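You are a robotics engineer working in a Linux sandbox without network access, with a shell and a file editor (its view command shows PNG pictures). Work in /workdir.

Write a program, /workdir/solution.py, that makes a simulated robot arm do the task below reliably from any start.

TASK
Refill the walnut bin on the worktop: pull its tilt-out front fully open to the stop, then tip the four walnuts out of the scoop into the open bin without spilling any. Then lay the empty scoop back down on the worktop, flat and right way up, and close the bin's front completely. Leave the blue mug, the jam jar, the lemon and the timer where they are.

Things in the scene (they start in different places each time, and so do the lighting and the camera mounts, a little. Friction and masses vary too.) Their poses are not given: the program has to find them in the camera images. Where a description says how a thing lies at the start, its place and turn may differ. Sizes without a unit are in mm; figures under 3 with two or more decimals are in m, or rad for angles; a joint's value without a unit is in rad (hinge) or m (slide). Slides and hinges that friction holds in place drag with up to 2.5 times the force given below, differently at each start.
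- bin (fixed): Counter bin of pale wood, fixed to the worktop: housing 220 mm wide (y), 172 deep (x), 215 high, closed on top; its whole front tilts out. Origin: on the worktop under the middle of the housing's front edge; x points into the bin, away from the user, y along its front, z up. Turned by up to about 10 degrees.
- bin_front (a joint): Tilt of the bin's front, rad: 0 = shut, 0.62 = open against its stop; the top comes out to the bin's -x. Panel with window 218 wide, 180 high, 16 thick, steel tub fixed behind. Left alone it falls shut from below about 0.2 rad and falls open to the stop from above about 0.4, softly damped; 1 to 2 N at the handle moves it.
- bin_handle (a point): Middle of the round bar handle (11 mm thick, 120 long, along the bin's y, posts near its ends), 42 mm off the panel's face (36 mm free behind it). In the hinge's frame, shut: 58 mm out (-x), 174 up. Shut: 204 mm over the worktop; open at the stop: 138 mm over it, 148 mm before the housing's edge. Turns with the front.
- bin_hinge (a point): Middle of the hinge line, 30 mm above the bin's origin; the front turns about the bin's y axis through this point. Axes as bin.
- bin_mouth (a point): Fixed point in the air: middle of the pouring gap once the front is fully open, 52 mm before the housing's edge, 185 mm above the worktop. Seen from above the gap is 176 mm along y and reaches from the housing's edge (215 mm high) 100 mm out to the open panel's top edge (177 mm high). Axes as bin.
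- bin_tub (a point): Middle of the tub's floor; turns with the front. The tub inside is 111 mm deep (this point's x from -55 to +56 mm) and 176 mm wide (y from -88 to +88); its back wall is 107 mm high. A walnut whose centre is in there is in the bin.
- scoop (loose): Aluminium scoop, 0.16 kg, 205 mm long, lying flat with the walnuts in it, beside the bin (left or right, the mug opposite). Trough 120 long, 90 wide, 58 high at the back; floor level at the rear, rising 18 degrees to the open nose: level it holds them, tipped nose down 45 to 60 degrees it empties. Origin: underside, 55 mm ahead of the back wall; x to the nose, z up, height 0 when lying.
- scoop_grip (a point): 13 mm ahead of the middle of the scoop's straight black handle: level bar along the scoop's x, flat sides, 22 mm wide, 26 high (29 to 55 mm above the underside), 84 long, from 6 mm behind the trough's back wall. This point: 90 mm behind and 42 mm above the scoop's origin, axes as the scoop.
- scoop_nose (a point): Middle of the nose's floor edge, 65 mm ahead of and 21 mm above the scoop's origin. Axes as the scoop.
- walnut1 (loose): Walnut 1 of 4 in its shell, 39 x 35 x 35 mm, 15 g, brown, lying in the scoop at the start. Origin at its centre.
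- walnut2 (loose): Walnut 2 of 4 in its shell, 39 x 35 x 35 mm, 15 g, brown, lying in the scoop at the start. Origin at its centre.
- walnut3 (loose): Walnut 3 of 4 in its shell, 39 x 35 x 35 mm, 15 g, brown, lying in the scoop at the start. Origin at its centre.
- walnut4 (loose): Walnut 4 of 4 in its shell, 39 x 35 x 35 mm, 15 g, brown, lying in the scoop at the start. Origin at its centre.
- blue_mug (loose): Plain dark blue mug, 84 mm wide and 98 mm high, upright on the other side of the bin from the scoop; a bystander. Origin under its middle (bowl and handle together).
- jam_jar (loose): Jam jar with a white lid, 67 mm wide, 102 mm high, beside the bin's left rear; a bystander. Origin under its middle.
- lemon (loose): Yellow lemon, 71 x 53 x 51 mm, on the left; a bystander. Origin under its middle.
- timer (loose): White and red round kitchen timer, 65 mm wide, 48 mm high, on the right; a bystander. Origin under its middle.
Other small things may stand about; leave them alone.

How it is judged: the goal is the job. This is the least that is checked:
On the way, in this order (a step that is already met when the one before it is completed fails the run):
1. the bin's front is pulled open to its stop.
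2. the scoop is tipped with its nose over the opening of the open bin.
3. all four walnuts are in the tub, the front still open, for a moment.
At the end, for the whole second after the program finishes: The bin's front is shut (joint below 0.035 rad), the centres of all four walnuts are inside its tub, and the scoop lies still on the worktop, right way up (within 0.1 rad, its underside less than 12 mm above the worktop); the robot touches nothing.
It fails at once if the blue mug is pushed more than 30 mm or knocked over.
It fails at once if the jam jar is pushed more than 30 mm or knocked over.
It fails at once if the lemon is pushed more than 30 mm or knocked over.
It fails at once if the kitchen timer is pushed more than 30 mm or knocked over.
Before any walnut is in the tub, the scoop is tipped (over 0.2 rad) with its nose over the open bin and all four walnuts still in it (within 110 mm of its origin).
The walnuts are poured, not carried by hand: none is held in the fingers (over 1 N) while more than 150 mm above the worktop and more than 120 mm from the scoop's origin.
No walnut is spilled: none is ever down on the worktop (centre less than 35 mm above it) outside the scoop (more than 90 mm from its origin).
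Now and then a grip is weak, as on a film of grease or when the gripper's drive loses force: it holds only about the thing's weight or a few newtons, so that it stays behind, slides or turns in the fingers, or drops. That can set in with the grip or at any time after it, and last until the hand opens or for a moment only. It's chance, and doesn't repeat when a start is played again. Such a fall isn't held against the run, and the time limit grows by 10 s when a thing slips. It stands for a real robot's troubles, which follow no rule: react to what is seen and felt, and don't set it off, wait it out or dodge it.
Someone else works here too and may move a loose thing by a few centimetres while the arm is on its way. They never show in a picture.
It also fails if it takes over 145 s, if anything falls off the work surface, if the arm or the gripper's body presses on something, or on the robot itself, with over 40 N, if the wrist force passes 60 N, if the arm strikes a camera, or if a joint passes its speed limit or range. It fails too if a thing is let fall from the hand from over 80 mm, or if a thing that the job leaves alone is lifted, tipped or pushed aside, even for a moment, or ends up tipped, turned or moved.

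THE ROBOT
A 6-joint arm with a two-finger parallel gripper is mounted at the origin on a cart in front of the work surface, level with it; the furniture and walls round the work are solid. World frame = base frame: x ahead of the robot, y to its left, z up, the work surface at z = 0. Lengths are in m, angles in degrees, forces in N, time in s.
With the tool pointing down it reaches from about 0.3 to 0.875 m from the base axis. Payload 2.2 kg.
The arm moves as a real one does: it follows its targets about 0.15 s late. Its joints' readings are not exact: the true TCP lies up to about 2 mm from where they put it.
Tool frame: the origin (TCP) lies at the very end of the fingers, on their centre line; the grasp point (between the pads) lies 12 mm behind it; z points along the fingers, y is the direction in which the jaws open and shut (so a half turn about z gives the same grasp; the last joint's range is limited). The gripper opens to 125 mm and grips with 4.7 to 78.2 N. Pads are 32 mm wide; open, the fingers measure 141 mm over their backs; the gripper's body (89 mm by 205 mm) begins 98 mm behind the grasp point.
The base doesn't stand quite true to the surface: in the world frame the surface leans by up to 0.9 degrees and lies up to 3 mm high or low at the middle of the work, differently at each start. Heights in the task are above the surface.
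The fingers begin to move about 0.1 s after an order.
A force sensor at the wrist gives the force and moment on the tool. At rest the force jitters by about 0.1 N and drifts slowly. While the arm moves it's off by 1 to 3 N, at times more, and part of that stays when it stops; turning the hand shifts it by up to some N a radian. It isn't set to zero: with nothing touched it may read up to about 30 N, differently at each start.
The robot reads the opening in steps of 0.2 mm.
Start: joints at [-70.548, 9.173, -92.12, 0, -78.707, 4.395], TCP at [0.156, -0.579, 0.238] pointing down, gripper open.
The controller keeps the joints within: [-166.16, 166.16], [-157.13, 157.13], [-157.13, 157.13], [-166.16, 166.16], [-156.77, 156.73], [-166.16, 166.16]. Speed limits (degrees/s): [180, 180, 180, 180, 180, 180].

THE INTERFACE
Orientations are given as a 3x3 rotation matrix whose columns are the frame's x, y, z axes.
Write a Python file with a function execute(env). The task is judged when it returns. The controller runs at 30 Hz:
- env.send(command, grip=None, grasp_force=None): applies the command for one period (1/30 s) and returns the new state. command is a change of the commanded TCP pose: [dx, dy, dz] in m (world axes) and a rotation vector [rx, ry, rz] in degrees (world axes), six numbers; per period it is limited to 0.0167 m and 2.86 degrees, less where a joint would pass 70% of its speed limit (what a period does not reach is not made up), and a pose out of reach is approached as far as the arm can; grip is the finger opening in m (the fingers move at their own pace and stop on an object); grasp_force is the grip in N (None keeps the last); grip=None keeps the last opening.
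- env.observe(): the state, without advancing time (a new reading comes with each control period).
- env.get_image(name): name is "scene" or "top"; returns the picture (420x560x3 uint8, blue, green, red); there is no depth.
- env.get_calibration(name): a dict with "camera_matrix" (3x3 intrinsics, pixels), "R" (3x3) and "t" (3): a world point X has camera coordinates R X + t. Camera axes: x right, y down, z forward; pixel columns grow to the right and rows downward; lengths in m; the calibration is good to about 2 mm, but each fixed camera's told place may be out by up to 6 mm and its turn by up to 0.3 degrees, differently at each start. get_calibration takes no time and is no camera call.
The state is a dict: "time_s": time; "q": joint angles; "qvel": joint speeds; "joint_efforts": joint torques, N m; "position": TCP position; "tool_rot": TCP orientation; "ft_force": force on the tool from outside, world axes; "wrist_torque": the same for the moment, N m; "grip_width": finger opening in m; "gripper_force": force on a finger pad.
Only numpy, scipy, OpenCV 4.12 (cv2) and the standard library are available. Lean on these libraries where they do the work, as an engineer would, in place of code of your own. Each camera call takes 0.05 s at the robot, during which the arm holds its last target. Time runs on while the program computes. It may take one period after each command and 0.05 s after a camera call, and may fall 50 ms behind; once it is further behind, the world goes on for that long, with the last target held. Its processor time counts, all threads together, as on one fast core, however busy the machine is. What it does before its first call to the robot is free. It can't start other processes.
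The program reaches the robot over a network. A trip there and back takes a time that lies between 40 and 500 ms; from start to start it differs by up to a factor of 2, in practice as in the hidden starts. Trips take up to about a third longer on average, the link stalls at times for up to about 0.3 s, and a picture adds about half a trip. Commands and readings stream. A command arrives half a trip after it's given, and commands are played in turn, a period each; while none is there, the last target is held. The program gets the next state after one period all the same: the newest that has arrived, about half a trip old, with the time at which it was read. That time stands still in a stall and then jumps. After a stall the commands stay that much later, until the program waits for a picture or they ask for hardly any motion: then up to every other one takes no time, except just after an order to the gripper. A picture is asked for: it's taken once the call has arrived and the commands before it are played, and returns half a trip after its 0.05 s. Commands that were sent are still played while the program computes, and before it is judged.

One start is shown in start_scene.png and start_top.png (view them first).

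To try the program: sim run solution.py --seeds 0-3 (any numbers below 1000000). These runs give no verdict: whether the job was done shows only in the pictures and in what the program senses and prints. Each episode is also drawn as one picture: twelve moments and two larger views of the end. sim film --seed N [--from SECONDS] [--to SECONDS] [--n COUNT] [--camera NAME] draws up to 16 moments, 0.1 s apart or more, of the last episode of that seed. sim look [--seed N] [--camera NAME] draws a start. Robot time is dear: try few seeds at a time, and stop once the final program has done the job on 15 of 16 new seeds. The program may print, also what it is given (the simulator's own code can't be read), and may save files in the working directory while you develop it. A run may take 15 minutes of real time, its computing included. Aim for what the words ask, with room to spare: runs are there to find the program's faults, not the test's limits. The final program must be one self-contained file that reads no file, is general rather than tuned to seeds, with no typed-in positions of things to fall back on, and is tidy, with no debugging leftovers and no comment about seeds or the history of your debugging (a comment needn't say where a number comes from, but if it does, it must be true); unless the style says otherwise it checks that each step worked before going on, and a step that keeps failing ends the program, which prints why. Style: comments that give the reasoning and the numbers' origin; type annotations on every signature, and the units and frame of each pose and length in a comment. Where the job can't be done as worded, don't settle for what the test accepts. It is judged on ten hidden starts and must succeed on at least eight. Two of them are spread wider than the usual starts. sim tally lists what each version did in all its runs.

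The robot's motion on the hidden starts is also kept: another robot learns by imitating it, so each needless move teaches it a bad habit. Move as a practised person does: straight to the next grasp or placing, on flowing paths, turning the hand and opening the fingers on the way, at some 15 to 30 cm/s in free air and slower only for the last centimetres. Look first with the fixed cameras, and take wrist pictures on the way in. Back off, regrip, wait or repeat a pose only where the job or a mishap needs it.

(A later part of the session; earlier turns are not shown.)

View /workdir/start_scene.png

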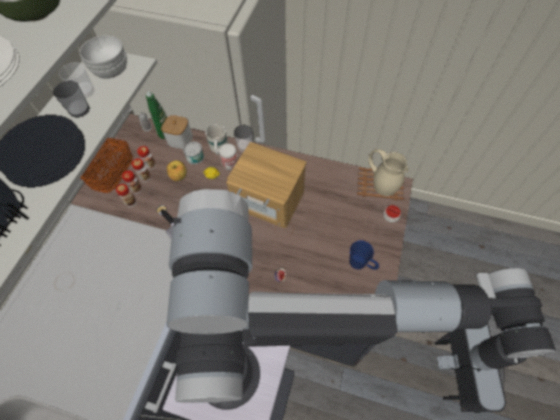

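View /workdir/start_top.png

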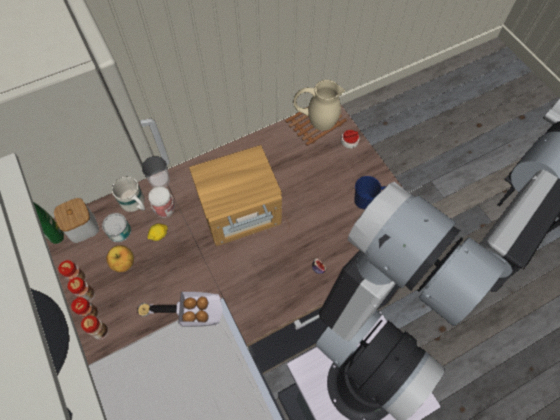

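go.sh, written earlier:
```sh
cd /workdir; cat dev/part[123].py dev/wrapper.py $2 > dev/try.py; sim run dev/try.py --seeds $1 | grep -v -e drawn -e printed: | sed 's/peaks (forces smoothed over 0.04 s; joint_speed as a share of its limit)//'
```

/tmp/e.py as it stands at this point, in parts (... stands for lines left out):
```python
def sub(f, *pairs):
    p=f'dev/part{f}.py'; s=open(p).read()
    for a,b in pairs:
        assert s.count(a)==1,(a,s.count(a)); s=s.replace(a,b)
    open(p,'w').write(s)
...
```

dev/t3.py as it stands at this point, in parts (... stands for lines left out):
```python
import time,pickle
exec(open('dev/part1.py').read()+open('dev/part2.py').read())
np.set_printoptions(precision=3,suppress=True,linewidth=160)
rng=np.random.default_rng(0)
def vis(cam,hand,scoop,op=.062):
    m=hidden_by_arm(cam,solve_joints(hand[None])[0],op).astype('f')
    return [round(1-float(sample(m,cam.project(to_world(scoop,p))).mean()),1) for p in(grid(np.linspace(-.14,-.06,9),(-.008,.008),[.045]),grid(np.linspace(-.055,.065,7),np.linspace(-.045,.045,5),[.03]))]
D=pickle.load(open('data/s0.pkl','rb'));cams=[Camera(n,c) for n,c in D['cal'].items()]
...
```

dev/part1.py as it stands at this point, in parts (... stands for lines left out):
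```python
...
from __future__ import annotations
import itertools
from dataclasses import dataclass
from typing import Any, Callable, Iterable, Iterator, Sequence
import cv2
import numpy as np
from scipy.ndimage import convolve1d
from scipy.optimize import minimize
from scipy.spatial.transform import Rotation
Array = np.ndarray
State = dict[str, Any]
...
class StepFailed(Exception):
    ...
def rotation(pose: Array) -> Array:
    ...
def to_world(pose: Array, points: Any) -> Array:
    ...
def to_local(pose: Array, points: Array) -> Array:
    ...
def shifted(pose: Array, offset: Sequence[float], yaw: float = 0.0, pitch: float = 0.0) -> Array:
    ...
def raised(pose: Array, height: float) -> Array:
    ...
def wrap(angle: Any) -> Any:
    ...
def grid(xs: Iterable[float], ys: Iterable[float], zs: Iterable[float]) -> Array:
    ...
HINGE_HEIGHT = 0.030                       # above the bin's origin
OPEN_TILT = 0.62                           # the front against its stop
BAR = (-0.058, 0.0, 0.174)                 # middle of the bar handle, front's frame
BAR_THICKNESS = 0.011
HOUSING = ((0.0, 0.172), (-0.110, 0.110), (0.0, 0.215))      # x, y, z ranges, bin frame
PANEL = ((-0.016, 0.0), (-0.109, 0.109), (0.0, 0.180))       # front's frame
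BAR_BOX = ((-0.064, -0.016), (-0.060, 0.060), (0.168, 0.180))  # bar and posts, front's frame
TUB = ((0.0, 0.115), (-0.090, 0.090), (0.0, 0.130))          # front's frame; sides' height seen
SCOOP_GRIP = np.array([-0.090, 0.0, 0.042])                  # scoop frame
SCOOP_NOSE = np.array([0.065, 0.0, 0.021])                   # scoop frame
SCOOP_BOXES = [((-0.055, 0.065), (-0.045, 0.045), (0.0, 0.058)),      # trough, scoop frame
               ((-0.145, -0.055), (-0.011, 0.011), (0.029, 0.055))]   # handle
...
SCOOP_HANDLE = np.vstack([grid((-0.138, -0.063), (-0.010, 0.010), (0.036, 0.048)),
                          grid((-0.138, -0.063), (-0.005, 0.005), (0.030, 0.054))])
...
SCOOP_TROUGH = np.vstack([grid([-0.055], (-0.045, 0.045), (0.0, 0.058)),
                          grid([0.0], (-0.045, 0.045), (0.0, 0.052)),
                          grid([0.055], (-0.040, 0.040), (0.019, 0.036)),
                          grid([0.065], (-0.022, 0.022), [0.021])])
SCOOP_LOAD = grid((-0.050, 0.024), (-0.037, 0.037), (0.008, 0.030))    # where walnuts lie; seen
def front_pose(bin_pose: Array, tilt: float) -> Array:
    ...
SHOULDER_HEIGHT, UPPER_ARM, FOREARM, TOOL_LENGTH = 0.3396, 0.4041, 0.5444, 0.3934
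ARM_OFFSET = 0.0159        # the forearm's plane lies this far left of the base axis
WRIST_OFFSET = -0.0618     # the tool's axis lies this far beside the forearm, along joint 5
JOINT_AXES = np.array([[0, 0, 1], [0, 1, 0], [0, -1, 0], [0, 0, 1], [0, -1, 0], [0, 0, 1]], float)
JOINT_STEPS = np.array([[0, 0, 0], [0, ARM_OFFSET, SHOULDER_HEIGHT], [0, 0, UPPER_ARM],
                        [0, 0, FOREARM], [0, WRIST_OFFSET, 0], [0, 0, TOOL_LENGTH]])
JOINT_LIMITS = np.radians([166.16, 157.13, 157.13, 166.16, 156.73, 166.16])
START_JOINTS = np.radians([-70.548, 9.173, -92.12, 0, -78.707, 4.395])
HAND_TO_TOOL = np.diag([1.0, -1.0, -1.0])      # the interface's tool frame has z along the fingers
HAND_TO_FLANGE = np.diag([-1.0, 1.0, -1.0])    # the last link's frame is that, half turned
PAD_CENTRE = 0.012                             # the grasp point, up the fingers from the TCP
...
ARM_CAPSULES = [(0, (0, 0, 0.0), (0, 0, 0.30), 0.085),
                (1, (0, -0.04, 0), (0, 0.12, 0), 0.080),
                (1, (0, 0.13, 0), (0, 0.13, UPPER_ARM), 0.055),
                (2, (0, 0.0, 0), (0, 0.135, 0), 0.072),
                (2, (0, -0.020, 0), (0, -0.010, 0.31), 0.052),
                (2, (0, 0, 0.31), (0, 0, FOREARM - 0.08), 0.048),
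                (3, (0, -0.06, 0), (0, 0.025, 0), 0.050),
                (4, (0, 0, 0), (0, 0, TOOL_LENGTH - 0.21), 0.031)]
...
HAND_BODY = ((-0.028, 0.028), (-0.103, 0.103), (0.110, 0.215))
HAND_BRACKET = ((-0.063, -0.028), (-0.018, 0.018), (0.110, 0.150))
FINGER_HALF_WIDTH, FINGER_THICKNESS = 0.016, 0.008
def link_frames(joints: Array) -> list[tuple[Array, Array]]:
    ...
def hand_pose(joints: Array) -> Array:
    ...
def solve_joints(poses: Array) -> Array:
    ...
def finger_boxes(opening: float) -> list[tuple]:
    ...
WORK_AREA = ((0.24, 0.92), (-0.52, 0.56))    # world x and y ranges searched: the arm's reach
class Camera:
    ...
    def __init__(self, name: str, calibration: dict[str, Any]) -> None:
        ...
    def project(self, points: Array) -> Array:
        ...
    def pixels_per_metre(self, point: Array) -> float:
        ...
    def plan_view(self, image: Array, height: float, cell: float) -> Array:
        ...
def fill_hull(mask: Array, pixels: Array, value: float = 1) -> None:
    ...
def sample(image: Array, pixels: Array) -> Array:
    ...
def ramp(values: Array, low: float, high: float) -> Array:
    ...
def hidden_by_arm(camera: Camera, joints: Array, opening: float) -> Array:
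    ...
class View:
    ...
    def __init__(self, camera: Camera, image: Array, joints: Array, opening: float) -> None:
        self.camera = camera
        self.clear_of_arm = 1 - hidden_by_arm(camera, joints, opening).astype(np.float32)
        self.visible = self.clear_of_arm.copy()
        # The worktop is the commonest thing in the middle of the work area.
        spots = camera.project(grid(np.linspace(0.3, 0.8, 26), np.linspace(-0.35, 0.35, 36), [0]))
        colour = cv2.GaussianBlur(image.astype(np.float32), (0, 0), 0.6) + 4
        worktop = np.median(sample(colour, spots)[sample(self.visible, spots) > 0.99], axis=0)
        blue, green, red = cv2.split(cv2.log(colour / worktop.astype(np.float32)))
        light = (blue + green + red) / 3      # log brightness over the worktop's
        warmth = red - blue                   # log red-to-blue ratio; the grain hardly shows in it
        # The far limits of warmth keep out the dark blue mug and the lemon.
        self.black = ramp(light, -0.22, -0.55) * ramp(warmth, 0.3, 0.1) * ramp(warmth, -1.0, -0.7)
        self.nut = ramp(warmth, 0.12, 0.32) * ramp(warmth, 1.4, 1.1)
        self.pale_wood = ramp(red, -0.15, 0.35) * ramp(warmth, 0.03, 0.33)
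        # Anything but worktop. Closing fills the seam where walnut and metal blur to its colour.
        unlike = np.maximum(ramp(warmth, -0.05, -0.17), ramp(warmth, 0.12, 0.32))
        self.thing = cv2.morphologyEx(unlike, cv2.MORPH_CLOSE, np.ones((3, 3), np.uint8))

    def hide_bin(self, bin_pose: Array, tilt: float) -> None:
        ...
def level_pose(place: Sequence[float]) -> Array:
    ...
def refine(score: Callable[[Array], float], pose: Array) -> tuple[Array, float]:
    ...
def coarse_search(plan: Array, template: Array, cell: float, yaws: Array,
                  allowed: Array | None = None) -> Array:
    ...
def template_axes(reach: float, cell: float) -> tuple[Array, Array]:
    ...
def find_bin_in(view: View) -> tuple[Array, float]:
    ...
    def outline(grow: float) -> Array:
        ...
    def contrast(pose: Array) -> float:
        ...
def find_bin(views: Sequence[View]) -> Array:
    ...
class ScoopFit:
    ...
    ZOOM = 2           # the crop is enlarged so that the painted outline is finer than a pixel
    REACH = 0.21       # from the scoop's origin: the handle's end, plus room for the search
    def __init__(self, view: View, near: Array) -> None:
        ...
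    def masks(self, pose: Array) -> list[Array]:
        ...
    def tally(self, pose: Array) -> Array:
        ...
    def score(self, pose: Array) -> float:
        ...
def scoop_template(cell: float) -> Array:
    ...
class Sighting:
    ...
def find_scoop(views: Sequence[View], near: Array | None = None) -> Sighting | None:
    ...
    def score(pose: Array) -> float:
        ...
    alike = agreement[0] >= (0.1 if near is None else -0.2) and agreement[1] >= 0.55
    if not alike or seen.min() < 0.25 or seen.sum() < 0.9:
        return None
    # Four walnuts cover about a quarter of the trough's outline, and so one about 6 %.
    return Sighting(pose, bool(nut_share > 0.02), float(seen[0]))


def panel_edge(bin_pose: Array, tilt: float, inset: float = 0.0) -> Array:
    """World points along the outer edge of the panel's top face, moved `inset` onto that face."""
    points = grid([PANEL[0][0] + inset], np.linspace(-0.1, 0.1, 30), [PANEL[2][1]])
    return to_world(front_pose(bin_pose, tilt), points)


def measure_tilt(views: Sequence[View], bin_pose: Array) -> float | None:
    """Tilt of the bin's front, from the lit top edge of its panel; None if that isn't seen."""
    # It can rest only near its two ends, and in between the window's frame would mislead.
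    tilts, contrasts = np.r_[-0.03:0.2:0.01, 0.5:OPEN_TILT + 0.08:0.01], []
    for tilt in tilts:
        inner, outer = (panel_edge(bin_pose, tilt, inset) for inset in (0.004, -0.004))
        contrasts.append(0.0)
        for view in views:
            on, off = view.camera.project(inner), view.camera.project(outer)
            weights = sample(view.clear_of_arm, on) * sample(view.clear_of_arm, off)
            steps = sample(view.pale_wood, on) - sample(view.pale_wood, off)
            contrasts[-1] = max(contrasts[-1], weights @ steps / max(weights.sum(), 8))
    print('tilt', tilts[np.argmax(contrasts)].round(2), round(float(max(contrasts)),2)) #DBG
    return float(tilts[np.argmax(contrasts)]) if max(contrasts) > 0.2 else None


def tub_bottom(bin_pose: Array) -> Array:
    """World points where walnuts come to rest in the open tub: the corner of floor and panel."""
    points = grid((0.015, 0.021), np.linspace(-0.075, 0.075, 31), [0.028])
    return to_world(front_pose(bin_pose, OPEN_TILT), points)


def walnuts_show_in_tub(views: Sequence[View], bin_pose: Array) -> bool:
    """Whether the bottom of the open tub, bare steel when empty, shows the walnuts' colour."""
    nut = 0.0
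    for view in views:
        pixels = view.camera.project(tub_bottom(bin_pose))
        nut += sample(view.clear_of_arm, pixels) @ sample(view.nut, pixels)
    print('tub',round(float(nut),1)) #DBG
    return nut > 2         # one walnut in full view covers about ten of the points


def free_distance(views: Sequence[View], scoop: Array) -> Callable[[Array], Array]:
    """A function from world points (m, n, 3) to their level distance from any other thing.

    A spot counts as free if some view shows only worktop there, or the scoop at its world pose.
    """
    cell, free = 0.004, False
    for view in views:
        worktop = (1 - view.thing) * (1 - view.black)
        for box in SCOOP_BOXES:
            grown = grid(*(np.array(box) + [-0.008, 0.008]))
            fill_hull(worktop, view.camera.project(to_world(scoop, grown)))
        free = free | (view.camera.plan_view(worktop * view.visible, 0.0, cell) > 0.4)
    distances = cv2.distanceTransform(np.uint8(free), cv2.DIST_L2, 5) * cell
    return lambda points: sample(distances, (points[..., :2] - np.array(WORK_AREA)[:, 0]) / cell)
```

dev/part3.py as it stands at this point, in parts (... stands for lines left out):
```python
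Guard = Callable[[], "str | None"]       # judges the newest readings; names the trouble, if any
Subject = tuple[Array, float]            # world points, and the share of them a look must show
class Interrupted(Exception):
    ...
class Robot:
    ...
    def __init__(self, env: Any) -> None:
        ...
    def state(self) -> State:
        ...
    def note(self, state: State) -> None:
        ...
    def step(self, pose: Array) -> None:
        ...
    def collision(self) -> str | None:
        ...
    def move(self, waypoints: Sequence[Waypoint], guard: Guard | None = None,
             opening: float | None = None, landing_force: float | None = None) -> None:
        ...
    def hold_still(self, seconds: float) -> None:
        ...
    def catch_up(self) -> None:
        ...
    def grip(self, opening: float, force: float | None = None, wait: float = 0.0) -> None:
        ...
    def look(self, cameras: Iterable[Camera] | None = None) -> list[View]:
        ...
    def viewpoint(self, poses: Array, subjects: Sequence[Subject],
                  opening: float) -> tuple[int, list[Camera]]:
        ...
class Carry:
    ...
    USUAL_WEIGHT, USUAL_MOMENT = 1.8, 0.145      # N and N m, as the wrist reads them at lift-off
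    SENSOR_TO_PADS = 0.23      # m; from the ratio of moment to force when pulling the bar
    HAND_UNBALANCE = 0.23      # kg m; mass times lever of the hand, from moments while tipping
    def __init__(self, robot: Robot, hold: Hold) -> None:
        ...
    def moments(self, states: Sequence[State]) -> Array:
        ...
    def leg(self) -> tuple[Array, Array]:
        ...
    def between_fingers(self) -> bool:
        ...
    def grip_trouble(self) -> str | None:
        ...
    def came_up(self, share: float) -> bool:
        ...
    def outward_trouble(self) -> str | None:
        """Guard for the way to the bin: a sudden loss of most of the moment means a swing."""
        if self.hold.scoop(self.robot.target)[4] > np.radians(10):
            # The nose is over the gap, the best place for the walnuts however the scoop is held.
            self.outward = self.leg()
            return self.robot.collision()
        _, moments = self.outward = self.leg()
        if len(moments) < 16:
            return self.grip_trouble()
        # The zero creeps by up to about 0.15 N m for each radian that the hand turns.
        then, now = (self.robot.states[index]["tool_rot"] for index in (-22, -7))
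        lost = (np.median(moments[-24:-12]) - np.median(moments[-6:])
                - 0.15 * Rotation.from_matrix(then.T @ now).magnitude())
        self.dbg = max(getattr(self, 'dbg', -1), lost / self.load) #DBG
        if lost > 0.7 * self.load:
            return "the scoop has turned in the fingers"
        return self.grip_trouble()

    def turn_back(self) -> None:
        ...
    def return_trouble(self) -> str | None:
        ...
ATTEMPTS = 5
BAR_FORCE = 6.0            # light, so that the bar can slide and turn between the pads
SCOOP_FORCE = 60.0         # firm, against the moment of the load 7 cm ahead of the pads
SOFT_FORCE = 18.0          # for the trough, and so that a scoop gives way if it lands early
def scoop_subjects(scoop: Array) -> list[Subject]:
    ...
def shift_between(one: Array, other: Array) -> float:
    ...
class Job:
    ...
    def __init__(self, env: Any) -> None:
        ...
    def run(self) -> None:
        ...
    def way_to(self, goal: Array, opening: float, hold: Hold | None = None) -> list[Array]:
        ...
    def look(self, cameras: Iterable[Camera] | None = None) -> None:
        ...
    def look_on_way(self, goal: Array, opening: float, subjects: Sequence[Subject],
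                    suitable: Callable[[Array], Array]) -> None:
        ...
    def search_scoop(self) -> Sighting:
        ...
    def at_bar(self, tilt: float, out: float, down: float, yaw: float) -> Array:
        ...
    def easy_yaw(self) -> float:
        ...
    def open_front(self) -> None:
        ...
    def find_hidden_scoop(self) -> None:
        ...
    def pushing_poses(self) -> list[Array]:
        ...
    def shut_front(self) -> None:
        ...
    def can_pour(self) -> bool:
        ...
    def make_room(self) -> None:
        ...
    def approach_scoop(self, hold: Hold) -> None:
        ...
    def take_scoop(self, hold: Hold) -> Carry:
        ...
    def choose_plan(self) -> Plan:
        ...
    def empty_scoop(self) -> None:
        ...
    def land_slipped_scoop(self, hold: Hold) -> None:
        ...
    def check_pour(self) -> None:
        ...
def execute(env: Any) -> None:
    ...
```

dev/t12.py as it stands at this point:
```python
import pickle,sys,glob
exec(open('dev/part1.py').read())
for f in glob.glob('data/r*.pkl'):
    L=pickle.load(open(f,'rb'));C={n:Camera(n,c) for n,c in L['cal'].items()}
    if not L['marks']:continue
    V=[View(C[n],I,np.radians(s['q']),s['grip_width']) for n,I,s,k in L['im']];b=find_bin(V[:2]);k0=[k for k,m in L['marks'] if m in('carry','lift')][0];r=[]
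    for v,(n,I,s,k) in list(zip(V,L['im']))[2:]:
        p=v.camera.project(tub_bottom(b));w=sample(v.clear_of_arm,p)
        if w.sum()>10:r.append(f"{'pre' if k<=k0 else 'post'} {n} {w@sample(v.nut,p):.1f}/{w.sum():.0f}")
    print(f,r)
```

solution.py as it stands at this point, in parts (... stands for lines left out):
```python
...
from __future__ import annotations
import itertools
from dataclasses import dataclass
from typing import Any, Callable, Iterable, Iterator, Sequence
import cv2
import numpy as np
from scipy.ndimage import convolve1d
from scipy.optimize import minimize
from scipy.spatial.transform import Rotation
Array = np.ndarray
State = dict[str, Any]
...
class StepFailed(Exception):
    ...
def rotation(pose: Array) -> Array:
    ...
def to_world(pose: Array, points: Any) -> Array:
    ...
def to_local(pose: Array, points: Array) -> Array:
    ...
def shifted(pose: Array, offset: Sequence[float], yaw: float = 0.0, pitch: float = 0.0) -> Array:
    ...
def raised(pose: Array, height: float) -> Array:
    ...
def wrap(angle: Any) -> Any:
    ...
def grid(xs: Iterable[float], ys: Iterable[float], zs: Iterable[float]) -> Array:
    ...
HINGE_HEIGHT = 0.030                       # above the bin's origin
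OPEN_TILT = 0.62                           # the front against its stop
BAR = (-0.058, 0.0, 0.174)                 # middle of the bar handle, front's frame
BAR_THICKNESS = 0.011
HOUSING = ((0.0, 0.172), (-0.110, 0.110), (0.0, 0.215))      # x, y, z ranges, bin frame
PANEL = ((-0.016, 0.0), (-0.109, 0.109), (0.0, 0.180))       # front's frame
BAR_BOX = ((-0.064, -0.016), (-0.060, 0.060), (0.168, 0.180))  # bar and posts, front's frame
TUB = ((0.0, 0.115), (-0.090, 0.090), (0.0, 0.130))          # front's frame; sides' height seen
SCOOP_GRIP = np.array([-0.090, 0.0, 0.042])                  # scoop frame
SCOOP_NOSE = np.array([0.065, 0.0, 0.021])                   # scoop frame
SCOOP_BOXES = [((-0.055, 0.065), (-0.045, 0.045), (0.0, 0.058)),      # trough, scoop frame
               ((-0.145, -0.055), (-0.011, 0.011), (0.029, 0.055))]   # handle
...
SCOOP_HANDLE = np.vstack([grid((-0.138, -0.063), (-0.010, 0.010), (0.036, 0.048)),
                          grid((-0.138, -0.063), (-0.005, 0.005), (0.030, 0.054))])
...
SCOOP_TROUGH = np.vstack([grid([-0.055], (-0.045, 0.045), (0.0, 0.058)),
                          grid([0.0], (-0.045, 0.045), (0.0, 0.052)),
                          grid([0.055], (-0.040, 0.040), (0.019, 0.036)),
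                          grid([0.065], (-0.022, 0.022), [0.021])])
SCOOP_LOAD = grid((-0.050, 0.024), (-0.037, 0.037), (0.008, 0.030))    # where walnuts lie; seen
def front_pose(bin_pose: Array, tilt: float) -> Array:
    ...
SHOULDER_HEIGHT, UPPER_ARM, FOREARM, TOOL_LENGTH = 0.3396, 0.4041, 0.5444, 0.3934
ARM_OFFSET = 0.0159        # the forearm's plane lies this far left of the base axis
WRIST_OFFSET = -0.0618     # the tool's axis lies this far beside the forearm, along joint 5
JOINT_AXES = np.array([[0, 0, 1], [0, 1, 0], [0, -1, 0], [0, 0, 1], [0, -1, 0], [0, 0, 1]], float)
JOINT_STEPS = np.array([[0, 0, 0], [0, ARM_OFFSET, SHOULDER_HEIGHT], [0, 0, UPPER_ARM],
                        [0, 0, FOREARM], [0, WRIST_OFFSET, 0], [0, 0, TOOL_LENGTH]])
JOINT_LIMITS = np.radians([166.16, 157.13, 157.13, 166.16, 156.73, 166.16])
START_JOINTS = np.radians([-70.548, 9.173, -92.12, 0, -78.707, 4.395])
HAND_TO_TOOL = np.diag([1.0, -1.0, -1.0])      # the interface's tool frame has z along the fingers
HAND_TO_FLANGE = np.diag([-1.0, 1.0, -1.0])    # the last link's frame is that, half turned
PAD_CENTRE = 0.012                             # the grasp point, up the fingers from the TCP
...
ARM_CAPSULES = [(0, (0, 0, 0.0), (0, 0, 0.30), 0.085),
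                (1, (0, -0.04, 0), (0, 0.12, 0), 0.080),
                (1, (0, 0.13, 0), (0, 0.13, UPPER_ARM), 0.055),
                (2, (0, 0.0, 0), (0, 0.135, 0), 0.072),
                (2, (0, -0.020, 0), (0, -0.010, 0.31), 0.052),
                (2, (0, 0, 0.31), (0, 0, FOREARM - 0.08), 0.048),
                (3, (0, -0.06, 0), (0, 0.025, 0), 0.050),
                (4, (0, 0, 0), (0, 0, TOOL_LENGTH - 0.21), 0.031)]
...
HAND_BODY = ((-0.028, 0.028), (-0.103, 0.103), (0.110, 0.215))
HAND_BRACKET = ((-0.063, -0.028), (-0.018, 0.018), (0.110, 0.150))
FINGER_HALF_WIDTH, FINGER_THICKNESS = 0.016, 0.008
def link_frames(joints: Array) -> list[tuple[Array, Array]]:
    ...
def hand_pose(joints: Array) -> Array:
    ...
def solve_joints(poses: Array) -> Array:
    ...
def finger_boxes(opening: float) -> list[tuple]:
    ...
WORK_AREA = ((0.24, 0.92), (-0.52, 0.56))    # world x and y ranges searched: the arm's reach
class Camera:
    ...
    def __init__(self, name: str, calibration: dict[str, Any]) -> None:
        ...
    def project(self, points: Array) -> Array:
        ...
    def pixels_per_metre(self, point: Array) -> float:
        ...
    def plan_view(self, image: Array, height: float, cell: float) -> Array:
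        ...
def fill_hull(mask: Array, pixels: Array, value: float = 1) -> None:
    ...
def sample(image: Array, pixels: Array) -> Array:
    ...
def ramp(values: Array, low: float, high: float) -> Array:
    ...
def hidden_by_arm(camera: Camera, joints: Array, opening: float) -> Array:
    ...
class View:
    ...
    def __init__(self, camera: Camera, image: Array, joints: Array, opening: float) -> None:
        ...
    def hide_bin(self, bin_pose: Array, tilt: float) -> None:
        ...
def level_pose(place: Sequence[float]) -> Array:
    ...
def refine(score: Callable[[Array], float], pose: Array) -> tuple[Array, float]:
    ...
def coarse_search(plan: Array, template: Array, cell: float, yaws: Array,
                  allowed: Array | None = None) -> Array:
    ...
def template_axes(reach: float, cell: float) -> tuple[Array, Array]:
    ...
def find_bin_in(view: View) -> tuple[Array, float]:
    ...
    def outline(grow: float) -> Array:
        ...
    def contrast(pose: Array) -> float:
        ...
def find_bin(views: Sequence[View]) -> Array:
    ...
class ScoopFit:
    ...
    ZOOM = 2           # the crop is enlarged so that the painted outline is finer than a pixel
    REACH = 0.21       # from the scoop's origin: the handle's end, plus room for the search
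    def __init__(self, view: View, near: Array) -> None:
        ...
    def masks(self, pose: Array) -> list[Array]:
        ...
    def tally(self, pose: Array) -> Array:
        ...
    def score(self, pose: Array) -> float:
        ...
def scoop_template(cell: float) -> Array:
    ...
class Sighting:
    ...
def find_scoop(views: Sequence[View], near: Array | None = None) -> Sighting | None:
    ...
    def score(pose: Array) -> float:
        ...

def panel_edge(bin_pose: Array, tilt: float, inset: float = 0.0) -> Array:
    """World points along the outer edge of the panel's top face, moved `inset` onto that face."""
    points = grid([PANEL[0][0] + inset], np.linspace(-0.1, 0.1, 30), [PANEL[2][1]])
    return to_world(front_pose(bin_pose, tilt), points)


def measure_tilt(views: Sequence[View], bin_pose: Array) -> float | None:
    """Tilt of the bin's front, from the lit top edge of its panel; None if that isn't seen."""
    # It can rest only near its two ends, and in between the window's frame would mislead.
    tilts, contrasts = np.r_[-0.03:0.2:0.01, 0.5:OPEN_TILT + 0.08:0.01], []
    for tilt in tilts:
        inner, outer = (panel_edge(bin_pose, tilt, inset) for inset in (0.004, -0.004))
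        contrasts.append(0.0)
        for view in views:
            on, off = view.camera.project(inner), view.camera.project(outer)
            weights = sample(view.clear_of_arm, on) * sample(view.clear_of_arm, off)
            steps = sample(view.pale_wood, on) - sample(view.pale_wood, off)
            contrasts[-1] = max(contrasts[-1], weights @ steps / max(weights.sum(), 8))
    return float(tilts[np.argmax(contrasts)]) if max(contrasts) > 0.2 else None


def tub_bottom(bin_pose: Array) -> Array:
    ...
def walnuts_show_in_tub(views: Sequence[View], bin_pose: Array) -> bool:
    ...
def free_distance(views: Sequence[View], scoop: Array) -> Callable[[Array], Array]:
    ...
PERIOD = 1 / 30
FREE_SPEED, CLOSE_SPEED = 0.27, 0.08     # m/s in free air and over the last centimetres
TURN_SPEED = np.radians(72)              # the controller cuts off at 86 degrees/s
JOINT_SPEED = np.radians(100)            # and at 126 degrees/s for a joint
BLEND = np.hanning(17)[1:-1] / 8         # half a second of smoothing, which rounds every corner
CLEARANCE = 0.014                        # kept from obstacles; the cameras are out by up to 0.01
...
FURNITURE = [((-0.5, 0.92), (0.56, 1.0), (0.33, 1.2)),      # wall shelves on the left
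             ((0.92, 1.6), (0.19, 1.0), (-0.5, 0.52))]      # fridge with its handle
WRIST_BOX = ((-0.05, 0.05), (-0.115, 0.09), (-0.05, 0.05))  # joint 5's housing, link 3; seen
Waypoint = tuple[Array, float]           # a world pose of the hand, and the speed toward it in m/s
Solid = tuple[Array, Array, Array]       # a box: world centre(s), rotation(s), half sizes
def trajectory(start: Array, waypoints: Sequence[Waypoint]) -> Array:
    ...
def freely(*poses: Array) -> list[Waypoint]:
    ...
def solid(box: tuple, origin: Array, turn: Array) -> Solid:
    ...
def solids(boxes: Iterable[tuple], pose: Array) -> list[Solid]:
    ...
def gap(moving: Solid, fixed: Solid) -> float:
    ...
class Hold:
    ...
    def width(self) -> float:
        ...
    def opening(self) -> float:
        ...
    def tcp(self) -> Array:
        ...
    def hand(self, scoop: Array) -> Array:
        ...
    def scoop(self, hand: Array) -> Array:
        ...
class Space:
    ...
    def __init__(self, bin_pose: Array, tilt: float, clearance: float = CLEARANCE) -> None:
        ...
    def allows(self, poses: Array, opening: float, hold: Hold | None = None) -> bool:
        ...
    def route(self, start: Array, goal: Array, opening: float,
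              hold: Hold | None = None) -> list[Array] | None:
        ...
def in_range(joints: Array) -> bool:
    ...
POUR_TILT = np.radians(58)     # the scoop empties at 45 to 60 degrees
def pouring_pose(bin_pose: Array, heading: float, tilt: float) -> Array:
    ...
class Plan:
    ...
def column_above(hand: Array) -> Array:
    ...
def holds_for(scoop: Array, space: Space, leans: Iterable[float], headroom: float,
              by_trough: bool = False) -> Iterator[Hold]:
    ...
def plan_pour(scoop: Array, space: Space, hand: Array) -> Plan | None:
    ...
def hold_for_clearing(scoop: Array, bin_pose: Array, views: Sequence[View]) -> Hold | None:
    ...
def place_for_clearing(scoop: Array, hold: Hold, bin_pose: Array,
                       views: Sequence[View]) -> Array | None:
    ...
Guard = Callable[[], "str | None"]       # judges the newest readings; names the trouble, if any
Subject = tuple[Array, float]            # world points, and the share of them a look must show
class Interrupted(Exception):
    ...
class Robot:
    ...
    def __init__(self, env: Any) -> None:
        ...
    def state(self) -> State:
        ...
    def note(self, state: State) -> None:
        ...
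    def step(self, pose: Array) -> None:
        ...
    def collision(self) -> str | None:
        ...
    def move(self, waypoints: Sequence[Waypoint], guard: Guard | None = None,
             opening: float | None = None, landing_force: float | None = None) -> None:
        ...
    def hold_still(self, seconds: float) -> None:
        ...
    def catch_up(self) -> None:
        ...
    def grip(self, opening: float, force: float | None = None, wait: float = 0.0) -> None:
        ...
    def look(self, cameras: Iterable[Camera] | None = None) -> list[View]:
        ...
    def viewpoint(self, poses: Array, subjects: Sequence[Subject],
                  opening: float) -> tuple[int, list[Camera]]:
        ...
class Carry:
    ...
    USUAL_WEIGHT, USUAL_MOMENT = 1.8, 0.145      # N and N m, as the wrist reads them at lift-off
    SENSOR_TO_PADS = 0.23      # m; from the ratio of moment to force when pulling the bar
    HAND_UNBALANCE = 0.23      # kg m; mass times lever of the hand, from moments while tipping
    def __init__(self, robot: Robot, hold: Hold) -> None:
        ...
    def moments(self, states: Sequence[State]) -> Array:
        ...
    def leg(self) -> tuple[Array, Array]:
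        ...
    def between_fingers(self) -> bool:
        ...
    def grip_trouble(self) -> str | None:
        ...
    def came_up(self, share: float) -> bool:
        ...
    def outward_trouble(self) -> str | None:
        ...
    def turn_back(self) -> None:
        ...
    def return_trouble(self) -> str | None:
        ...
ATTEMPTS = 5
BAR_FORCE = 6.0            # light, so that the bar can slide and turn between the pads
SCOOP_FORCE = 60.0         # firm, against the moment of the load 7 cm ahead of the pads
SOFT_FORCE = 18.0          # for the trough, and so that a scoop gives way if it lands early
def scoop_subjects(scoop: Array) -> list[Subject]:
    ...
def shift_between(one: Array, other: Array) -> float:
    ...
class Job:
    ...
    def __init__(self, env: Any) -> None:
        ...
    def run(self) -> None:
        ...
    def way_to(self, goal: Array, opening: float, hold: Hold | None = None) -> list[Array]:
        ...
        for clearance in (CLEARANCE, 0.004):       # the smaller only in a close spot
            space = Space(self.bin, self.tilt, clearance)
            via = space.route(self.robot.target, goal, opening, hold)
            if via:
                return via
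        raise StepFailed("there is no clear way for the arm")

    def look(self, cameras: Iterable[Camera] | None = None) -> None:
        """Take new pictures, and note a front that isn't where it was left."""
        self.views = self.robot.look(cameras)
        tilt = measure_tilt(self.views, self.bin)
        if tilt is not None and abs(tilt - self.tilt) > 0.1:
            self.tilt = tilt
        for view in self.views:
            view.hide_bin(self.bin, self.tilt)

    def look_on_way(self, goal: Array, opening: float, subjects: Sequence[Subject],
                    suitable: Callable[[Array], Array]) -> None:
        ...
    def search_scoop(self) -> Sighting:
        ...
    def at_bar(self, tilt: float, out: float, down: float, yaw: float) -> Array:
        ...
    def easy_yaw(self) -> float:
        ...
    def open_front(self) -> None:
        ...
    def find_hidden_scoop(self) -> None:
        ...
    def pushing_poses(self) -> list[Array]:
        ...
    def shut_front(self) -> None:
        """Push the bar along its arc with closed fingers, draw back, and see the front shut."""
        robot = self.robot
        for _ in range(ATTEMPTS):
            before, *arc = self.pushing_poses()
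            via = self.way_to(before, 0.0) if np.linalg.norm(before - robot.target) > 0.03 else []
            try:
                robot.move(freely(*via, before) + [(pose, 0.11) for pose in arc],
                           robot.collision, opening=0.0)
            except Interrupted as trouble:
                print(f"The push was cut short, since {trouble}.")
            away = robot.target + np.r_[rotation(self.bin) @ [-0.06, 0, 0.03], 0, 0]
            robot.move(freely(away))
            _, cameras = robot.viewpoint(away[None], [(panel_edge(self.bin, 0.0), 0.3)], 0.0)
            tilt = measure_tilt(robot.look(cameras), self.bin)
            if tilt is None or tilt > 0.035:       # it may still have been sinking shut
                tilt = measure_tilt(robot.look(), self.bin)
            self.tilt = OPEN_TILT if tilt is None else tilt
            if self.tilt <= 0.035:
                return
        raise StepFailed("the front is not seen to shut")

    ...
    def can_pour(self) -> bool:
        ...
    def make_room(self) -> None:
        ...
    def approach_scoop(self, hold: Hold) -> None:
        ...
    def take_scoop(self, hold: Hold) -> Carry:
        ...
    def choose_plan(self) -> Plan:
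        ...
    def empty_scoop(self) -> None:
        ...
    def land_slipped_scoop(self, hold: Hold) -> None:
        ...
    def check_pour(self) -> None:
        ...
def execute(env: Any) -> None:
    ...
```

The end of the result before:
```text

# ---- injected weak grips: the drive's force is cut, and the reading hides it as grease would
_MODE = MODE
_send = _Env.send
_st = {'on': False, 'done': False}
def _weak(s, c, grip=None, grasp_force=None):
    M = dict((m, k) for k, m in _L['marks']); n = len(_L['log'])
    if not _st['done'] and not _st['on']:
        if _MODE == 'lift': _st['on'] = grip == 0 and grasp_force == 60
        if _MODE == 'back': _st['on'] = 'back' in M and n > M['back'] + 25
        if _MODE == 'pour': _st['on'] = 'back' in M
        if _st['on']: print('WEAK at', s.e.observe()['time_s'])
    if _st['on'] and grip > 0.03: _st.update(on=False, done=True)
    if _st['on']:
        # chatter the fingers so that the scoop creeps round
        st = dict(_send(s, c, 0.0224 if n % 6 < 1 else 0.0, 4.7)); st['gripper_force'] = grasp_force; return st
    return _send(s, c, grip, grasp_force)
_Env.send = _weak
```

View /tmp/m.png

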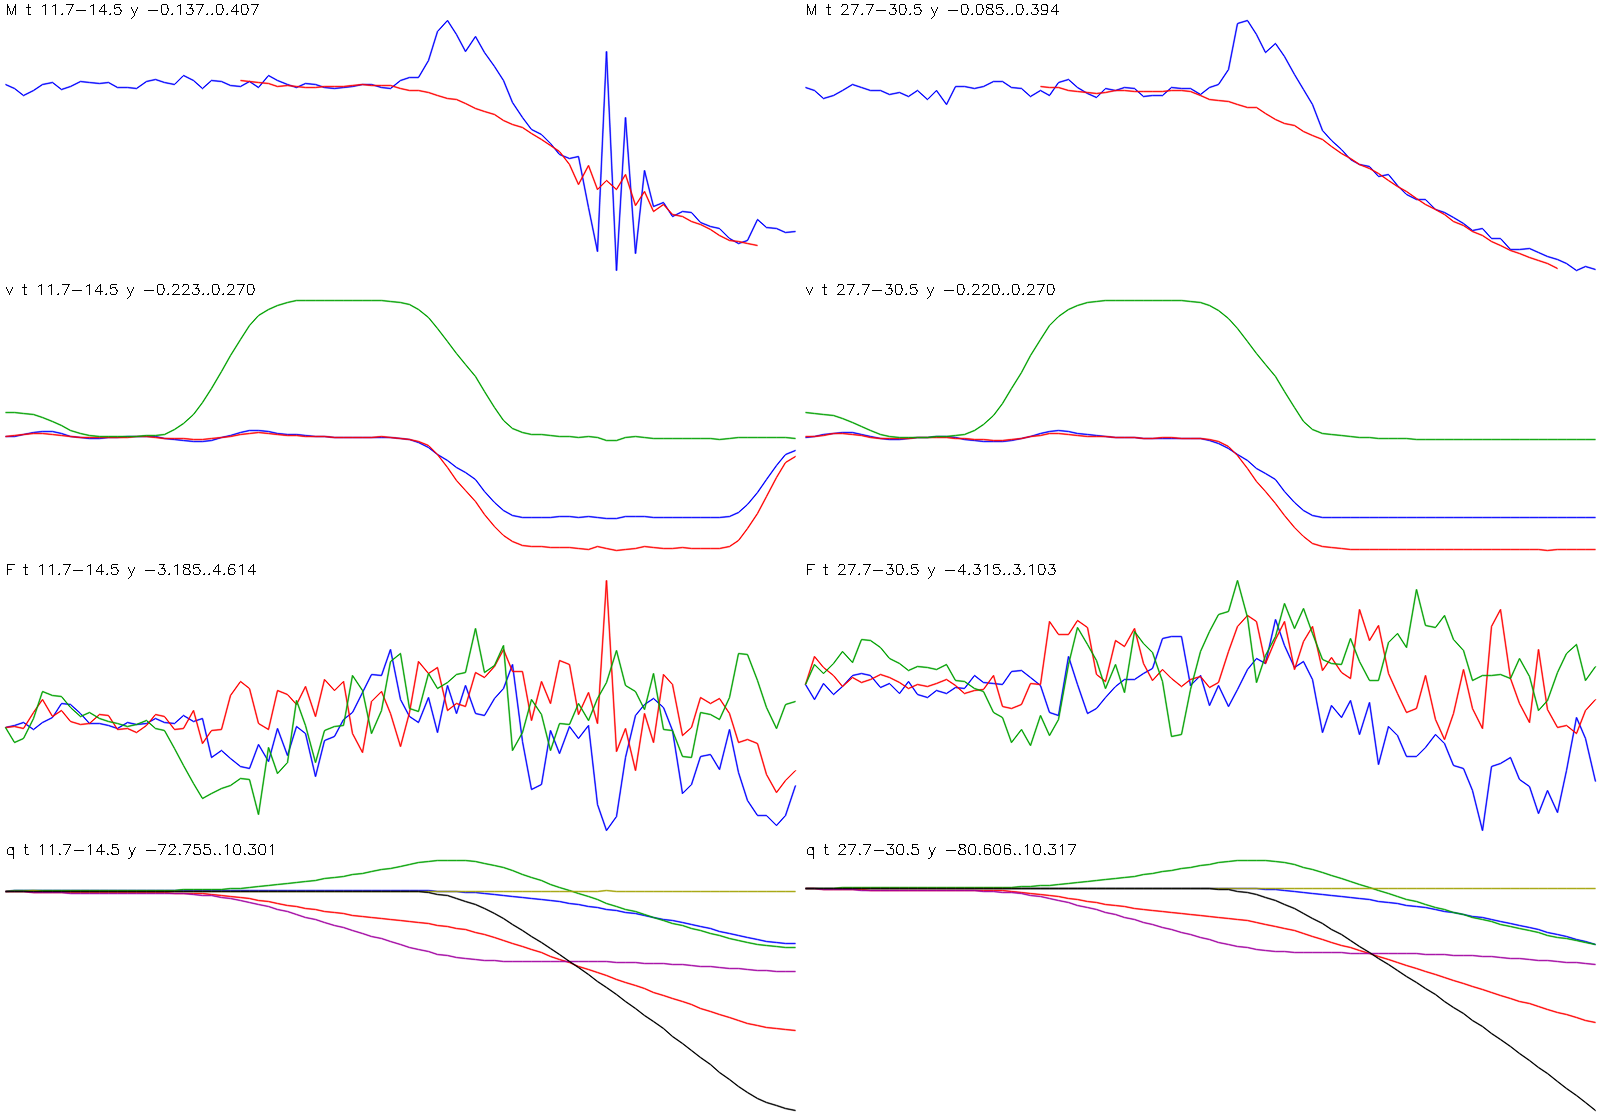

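```bash
cd /workdir && cat > /tmp/e.py <<'E'
import re
def sub(f, *pairs):
    p=f'dev/part{f}.py'; s=open(p).read()
    for a,b in pairs:
        assert s.count(a)==1,(a,s.count(a)); s=s.replace(a,b)
    open(p,'w').write(s)
s=open('dev/part1.py').read()
old=s[s.index('def panel_edge('):s.index('def tub_bottom(')]
new='''def panel_edge(bin_pose: Array, tilt: float, inset: float = 0.0) -> Array:
    """World points along the outer edge of the panel's top face, moved `inset` onto that face."""
    points = grid([PANEL[0][0] + inset], np.linspace(-0.1, 0.1, 30), [PANEL[2][1]])
    return to_world(front_pose(bin_pose, tilt), points)


def panel_face(bin_pose: Array, tilt: float) -> Array:
    """World points all over the panel's face, and a little past its sides and its foot."""
    points = grid([PANEL[0][0]], np.linspace(-0.115, 0.115, 40), np.linspace(-0.03, 0.18, 30))
    return to_world(front_pose(bin_pose, tilt), points)


def tilt_near_shut(views: Sequence[View], shut_views: Sequence[View],
                   bin_pose: Array) -> float | None:
    """Tilt of a front that is shut or ajar; None if it is further open or too little of it shows.

    The face's pattern of wood and steel, which shading doesn't change, is matched against
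    pictures of it shut.
    """
    def pattern(some: Sequence[View], tilt: float) -> Array:
        """Rows: how much like wood, and whether in sight; for each point in each view."""
        face = panel_face(bin_pose, tilt)
        return np.array([np.hstack([sample(getattr(view, name), view.camera.project(face))
                                    for view in some]) for name in ("wood", "clear_of_arm")])

    by_camera = {view.camera: view for view in shut_views}
    shut, seen_shut = pattern([by_camera[view.camera] for view in views], 0.0)
    tilts, matches = np.arange(-0.03, 0.2, 0.01), []
    for tilt in tilts:
        now, seen = pattern(views, tilt)
        both = seen * seen_shut > 0.99
        enough = both.sum() > 150 and min(now[both].std(), shut[both].std()) > 0.1
        matches.append(np.corrcoef(now[both], shut[both])[0, 1] if enough else 0.0)
    print('ajar', tilts[np.argmax(matches)].round(2), round(float(max(matches)),2), both.sum()) #DBG
    return float(tilts[np.argmax(matches)]) if max(matches) > 0.7 else None


def tilt_near_open(views: Sequence[View], bin_pose: Array) -> float | None:
    """Tilt of a front near its stop, from its panel's lit top edge; None if that isn't seen."""
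    tilts, contrasts = np.arange(0.5, OPEN_TILT + 0.08, 0.01), []
    for tilt in tilts:
        inner, outer = (panel_edge(bin_pose, tilt, inset) for inset in (0.004, -0.004))
        contrasts.append(0.0)
        for view in views:
            on, off = view.camera.project(inner), view.camera.project(outer)
            weights = sample(view.clear_of_arm, on) * sample(view.clear_of_arm, off)
            steps = sample(view.pale_wood, on) - sample(view.pale_wood, off)
            contrasts[-1] = max(contrasts[-1], weights @ steps / max(weights.sum(), 8))
    print('open', tilts[np.argmax(contrasts)].round(2), round(float(max(contrasts)),2)) #DBG
    return float(tilts[np.argmax(contrasts)]) if max(contrasts) > 0.2 else None


'''
sub(1,(old,new),
("        self.pale_wood = ramp(red, -0.15, 0.35) * ramp(warmth, 0.03, 0.33)","        self.wood = ramp(warmth, 0.03, 0.33)       # the bin's, lit or shaded\n        self.pale_wood = self.wood * ramp(red, -0.15, 0.35)"))
sub(3,("up to about 0.15 N m for each","up to about 0.35 N m for each"),("- 0.15 * Rotation","- 0.35 * Rotation"))
E
cp dev/part1.py /tmp/part1.bak; cp dev/part3.py /tmp/part3.bak; python3 /tmp/e.py; cat > dev/t19.py <<'E'
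import pickle,sys,glob,io,contextlib,itertools
exec(open('dev/part1.py').read())
for f in sorted(glob.glob('data/r*.pkl')):
    L=pickle.load(open(f,'rb'));C={n:Camera(n,c) for n,c in L['cal'].items()}
    V=[View(C[n],I,np.radians(s['q']),s['grip_width']) for n,I,s,k in L['im']];b=find_bin(V[:2]);r=[]
    for k,g in list(itertools.groupby(zip(V,L['im']),lambda x:x[1][3]))[:0] or [(k,[v for v,x in zip(V,L['im']) if x[3]==k]) for k in sorted({x[3] for x in L['im']})][:7]:
        o=io.StringIO()
        with contextlib.redirect_stdout(o):tilt_near_shut(g[-2:],V[:2],b);tilt_near_open(g[-2:],b)
        r.append(o.getvalue().replace('\n',' ').replace('ajar ','').replace('open','/'))
    print(f[6:12],'| '.join(r))
E
python3 dev/t19.py
```

```text
215265 0.0 1.0 2122 / 0.5 0.0 | 0.15 0.37 1267 / 0.61 0.9 | -0.03 0.15 802 / 0.6 0.43 | 0.0 0.98 357 / 0.5 0.0 
216727 0.0 1.0 2373 / 0.52 0.01 | 0.0 1.0 252 / 0.5 0.0 | 0.16 0.34 781 / 0.61 0.96 | -0.03 -0.03 985 / 0.61 0.96 | 0.0 0.99 680 / 0.52 0.01 
217679 0.0 1.0 2125 / 0.52 0.0 | -0.03 0.19 1033 / 0.6 0.82 | -0.03 0.09 973 / 0.61 0.86 | 0.01 0.99 675 / 0.5 0.0 
220961 0.0 1.0 2357 / 0.5 0.0 | 0.0 0.99 1199 / 0.5 0.0 | 0.18 0.07 1371 / 0.61 0.65 | -0.03 0.17 949 / 0.6 0.56 | 0.0 0.99 430 / 0.5 0.0 
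223380 0.0 1.0 2400 / 0.51 0.0 | 0.19 0.15 1200 / 0.61 0.72 | -0.03 0.08 927 / 0.61 0.71 | 0.0 0.99 601 / 0.5 0.0 
223464 0.0 1.0 2400 / 0.52 0.03 | 0.0 1.0 1202 / 0.5 0.0 | 0.16 0.25 1278 / 0.61 0.94 | -0.03 0.12 755 / 0.61 0.96 | 0.0 0.99 607 / 0.52 0.0 
223871 0.0 1.0 2400 / 0.54 0.0 | 0.16 0.34 1150 / 0.61 0.93 | -0.03 0.08 584 / 0.6 0.12 | 0.0 0.98 421 / 0.6 0.0 
224929 0.0 1.0 2400 / 0.52 0.0 | 0.18 0.18 236 / 0.6 0.7 | -0.03 0.12 858 / 0.62 0.89 | 0.0 0.99 367 / 0.55 0.0 | 0.0 0.99 367 / 0.54 0.0 | 0.0 0.99 367 / 0.55 0.0 | 0.0 0.99 365 / 0.55 0.0 
226496 0.0 1.0 1926 / 0.5 0.0 | 0.0 0.99 838 / 0.5 0.0 | 0.18 -0.03 1212 / 0.59 0.67 | -0.03 -0.05 855 / 0.59 0.66 | 0.0 0.99 431 / 0.5 0.0 
230997 0.0 1.0 2367 / 0.59 0.0 | 0.19 0.13 2375 / 0.61 0.84 | -0.03 0.09 839 / 0.6 0.53 | 0.0 0.99 508 / 0.65 0.0 
231269 0.0 1.0 2181 / 0.51 0.01 | 0.16 0.3 1383 / 0.61 0.96 | -0.03 0.24 912 / 0.61 0.97 | 0.0 0.99 481 / 0.59 0.0 
234269 0.0 1.0 1630 / 0.51 0.0 | 0.05 0.99 466 / 0.5 0.0 | 0.12 0.39 1200 / 0.6 0.78 | -0.03 0.08 466 / 0.6 0.69 | 0.01 0.99 466 / 0.5 0.0 
234717 0.0 1.0 2400 / 0.5 0.08 | 0.0 1.0 1078 / 0.59 0.0 | 0.19 -0.1 315 / 0.6 0.81 | -0.03 0.14 953 / 0.61 0.95 | 0.0 0.99 249 / 0.5 0.03 
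236054 0.0 1.0 2400 / 0.5 0.0 | 0.17 0.26 1975 / 0.61 0.87 | 0.16 0.29 1016 / 0.6 0.69 | 0.18 0.26 2009 / 0.61 0.88 | -0.03 0.15 1251 / 0.61 0.71 | 0.0 0.99 602 / 0.5 0.0 
236567 0.0 1.0 2000 / 0.5 0.0 | 0.19 0.13 1200 / 0.6 0.72 | -0.03 0.0 895 / 0.6 0.66 | 0.0 0.99 527 / 0.52 0.0 
237381 0.0 1.0 2400 / 0.5 0.03 | 0.0 1.0 1423 / 0.5 0.04 
239266 0.0 1.0 2400 / 0.5 0.0 | 0.0 1.0 1200 / 0.69 0.0 | 0.17 0.46 1009 / 0.61 0.92 | -0.03 0.17 690 / 0.6 0.2 | 0.0 0.99 462 / 0.69 0.0 
240441 0.0 1.0 2400 / 0.54 0.0 | 0.0 0.99 617 / 0.5 0.0 | 0.14 0.33 638 / 0.6 0.79 | -0.03 0.06 818 / 0.61 0.15 | 0.0 0.99 430 / 0.53 0.0 
240704 0.0 1.0 2400 / 0.53 0.0 | 0.0 1.0 1150 / 0.5 0.0 | 0.13 0.2 1279 / 0.61 0.96 | -0.03 0.16 979 / 0.61 0.97 | 0.0 0.99 580 / 0.63 0.0 
242401 0.0 1.0 2400 / 0.51 0.01 | 0.0 1.0 1200 / 0.69 0.0 | 0.15 0.23 1319 / 0.61 0.97 | -0.03 0.12 1165 / 0.61 0.97 | 0.0 0.99 808 / 0.69 0.0 
245832 0.0 1.0 2014 / 0.5 0.0 | 0.0 1.0 866 / 0.5 0.0 | -0.03 -0.04 866 / 0.61 0.75 | -0.03 -0.05 654 / 0.61 0.76 | 0.0 0.99 639 / 0.5 0.0 
247408 0.0 1.0 2400 / 0.52 0.01 | 0.02 0.99 668 / 0.52 0.0 | -0.03 -0.07 270 / 0.59 0.09 | -0.03 0.04 721 / 0.61 0.92 | 0.0 1.0 413 / 0.57 0.0 
249244 0.0 1.0 1996 / 0.5 0.0 | 0.02 0.99 673 / 0.5 0.0 | 0.14 0.39 1200 / 0.61 0.9 | -0.03 0.06 778 / 0.61 0.81 | 0.0 1.0 810 / 0.5 0.0 
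252394 0.0 1.0 2400 / 0.5 0.05 | 0.0 1.0 1341 / 0.5 0.03 | -0.03 0.0 176 / 0.61 0.51 | -0.03 0.06 762 / 0.61 0.74 | 0.01 0.99 374 / 0.67 0.01 
253593 0.0 1.0 2400 / 0.5 0.01 | 0.19 0.12 2400 / 0.61 0.95 | -0.03 0.02 1135 / 0.61 0.87 | 0.0 0.99 610 / 0.5 0.02 
254067 0.0 1.0 1975 / 0.51 0.0 | -0.03 0.0 117 / 0.61 0.52 | -0.03 0.25 841 / 0.62 0.99 | 0.0 0.98 636 / 0.51 0.01 
255034 0.0 1.0 2400 / 0.5 0.02 | 0.19 0.21 2400 / 0.61 0.91 | -0.03 0.04 885 / 0.61 0.84 
256210 0.0 1.0 2399 / 0.5 0.0 | 0.14 0.31 1199 / 0.62 0.97 | -0.03 0.07 561 / 0.61 0.33 | 0.01 0.99 384 / 0.52 0.0 
256345 0.0 1.0 2400 / 0.5 0.06 | 0.0 1.0 690 / 0.5 0.08 | 0.14 0.28 1247 / 0.62 0.93 | -0.03 0.14 961 / 0.62 0.94 | 0.0 0.99 612 / 0.53 0.01 
256447 0.0 1.0 2400 / 0.5 0.0 | -0.03 0.21 1105 / 0.61 0.8 | 0.19 0.17 2400 / 0.61 0.92 | 0.19 0.17 2400 / 0.61 0.92 | -0.03 0.05 1268 / 0.6 0.64 | -0.03 0.08 1075 / 0.61 0.81 | 0.0 0.99 1666 / 0.5 0.0 
257669 0.0 1.0 2400 / 0.5 0.01 | 0.13 0.39 850 / 0.61 0.88 | 0.03 0.05 1192 / 0.61 0.91 | 0.0 0.99 354 / 0.52 0.0 
259783 0.0 1.0 2144 / 0.5 0.0 | 0.0 1.0 342 / 0.59 0.0 | 0.19 0.01 1002 / 0.61 0.84 | -0.03 0.04 696 / 0.61 0.86 | -0.03 0.12 516 / 0.61 0.86 
260283 0.0 1.0 2400 / 0.5 0.0 | 0.01 0.99 614 / 0.5 0.0 | 0.14 0.21 1654 / 0.62 0.96 | -0.03 0.17 972 / 0.62 0.96 | 0.0 0.99 601 / 0.64 0.0 
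264563 0.0 1.0 2250 / 0.53 0.0 | 0.18 0.16 1681 / 0.6 0.73 | -0.03 0.14 878 / 0.6 0.27
```

```bash
cd /workdir && cat > /tmp/e.py <<'E'
def sub(f, *pairs):
    p=f'dev/part{f}.py'; s=open(p).read()
    for a,b in pairs:
        assert s.count(a)==1,(a,s.count(a)); s=s.replace(a,b)
    open(p,'w').write(s)
sub(1,("    return float(tilts[np.argmax(matches)]) if max(matches) > 0.7 else None","    # A shut front was seen to match to 0.98 or more, an open one to 0.46 at most.\n    return float(tilts[np.argmax(matches)]) if max(matches) > 0.75 else None"))
sub(3,
("""    def look(self, cameras: Iterable[Camera] | None = None) -> None:
        \"\"\"Take new pictures, and note a front that isn't where it was left.\"\"\"
        self.views = self.robot.look(cameras)
        tilt = measure_tilt(self.views, self.bin)
""","""    def measure_tilt(self, views: Sequence[View]) -> float | None:
        \"\"\"Tilt of the front, which can rest only near its two ends; None if it isn't seen.\"\"\"
        tilt = tilt_near_shut(views, self.first_views, self.bin)
        return tilt_near_open(views, self.bin) if tilt is None else tilt

    def look(self, cameras: Iterable[Camera] | None = None) -> None:
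        \"\"\"Take new pictures, and note a front that isn't where it was left.\"\"\"
        self.views = self.robot.look(cameras)
        tilt = self.measure_tilt(self.views)
"""),
("[(panel_edge(self.bin, 0.0), 0.3)], 0.0)","[(panel_face(self.bin, 0.0), 0.25)], 0.0)"),
("measure_tilt(robot.look(cameras), self.bin)","self.measure_tilt(robot.look(cameras))"),
("measure_tilt(robot.look(), self.bin)","self.measure_tilt(robot.look())"),
)
E
python3 /tmp/e.py; grep -n "measure_tilt" dev/part*.py; sh dev/go.sh 204-205; sh dev/go.sh 209
```

```text
dev/part3.py:282:    def measure_tilt(self, views: Sequence[View]) -> float | None:
dev/part3.py:290:        tilt = self.measure_tilt(self.views)
dev/part3.py:403:            tilt = self.measure_tilt(robot.look(cameras))
dev/part3.py:405:                tilt = self.measure_tilt(robot.look())
seed 204: ran (26.58 s, 0.29 s of it while the program computed)
  : {'wrist_N': 6.9, 'joint_speed': 0.51}
    key 224929
    scoop ['scene', 'top'] [ 0.528  -0.2941 -0.235 ] [0.63 0.96] [0.59 1.  ] 0.16
    ajar 0.17 0.25 215
    open 0.6 0.7
    scoop ['scene'] [ 0.529  -0.2952 -0.2456] [0.49 0.93] [1.  0.7] 0.148
    plan [10.  0. 15.]
    heft 0.142 2.78 0.021866999999999998
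    sag 0.05143407779153694 0.3429744016435758
    ajar -0.03 0.09 846
    open 0.62 0.89
    tub 35.1
    scoop ['scene', 'top'] [ 0.5288 -0.2992 -0.2389] [0.52 0.98] [1.   0.89] 0.0
    ajar 0.0 0.99 354
    Done: walnuts show in the tub, the scoop lies empty, and the front is shut.
seed 205: ran (35.9 s, 0.71 s of it while the program computed)
  : {'wrist_N': 7.82, 'joint_speed': 0.44}
    key 237381
    scoop ['scene', 'top'] [ 0.5272 -0.2593 -1.073 ] [0.56 0.96] [1. 1.] 0.18
    ajar 0.0 1.0 1423
    scoop ['scene', 'top'] [ 0.5227 -0.2558 -1.1046] [0.43 0.92] [1.   0.62] 0.283
    clear Hold(lean=np.float64(0.0), turn=0.0, by_trough=True) [-0.025  -0.075   0.     -0.3491  0.    ]
    heft -0.036 1.59 0.090029
    ajar 0.16 0.31 1233
    open 0.63 0.9
    scoop ['scene', 'top'] [ 0.5022 -0.3369 -1.4127] [0.64 0.94] [0.55 0.64] 0.094
    plan [0. 0. 0.]
    heft 0.121 1.45 0.021866999999999998
    sag 0.022708785249266845 0.3599900820496067
    ajar -0.03 0.08 1213
    open 0.62 0.92
    tub 42.9
    scoop ['scene', 'top'] [ 0.5043 -0.3346 -1.4041] [0.5  0.97] [1. 1.] 0.0
    ajar 0.0 1.0 605
    Done: walnuts show in the tub, the scoop lies empty, and the front is shut.
2 run
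seed 209: ran (28.82 s, 0.34 s of it while the program computed)
  : {'wrist_N': 11.71, 'joint_speed': 0.46}
    key 236054
    scoop ['scene', 'top'] [ 0.5583  0.1854 -1.5035] [0.83 0.94] [1. 1.] 0.246
    ajar 0.18 0.25 1928
    open 0.61 0.87
    scoop ['scene', 'top'] [ 0.5579  0.1869 -1.5053] [0.81 0.93] [0.72 1.  ] 0.181
    plan [0. 0. 0.]
    heft 0.141 2.43 0.021866999999999998
    sag 0.19002602919043868 0.3489175086319675
    ajar -0.03 0.1 1069
    open 0.6 0.69
    tub 28.5
    scoop ['scene', 'top'] [ 0.5547  0.1849 -1.4982] [0.79 0.94] [1. 1.] 0.0
    ajar 0.0 0.99 627
    Done: walnuts show in the tub, the scoop lies empty, and the front is shut.
1 run
```

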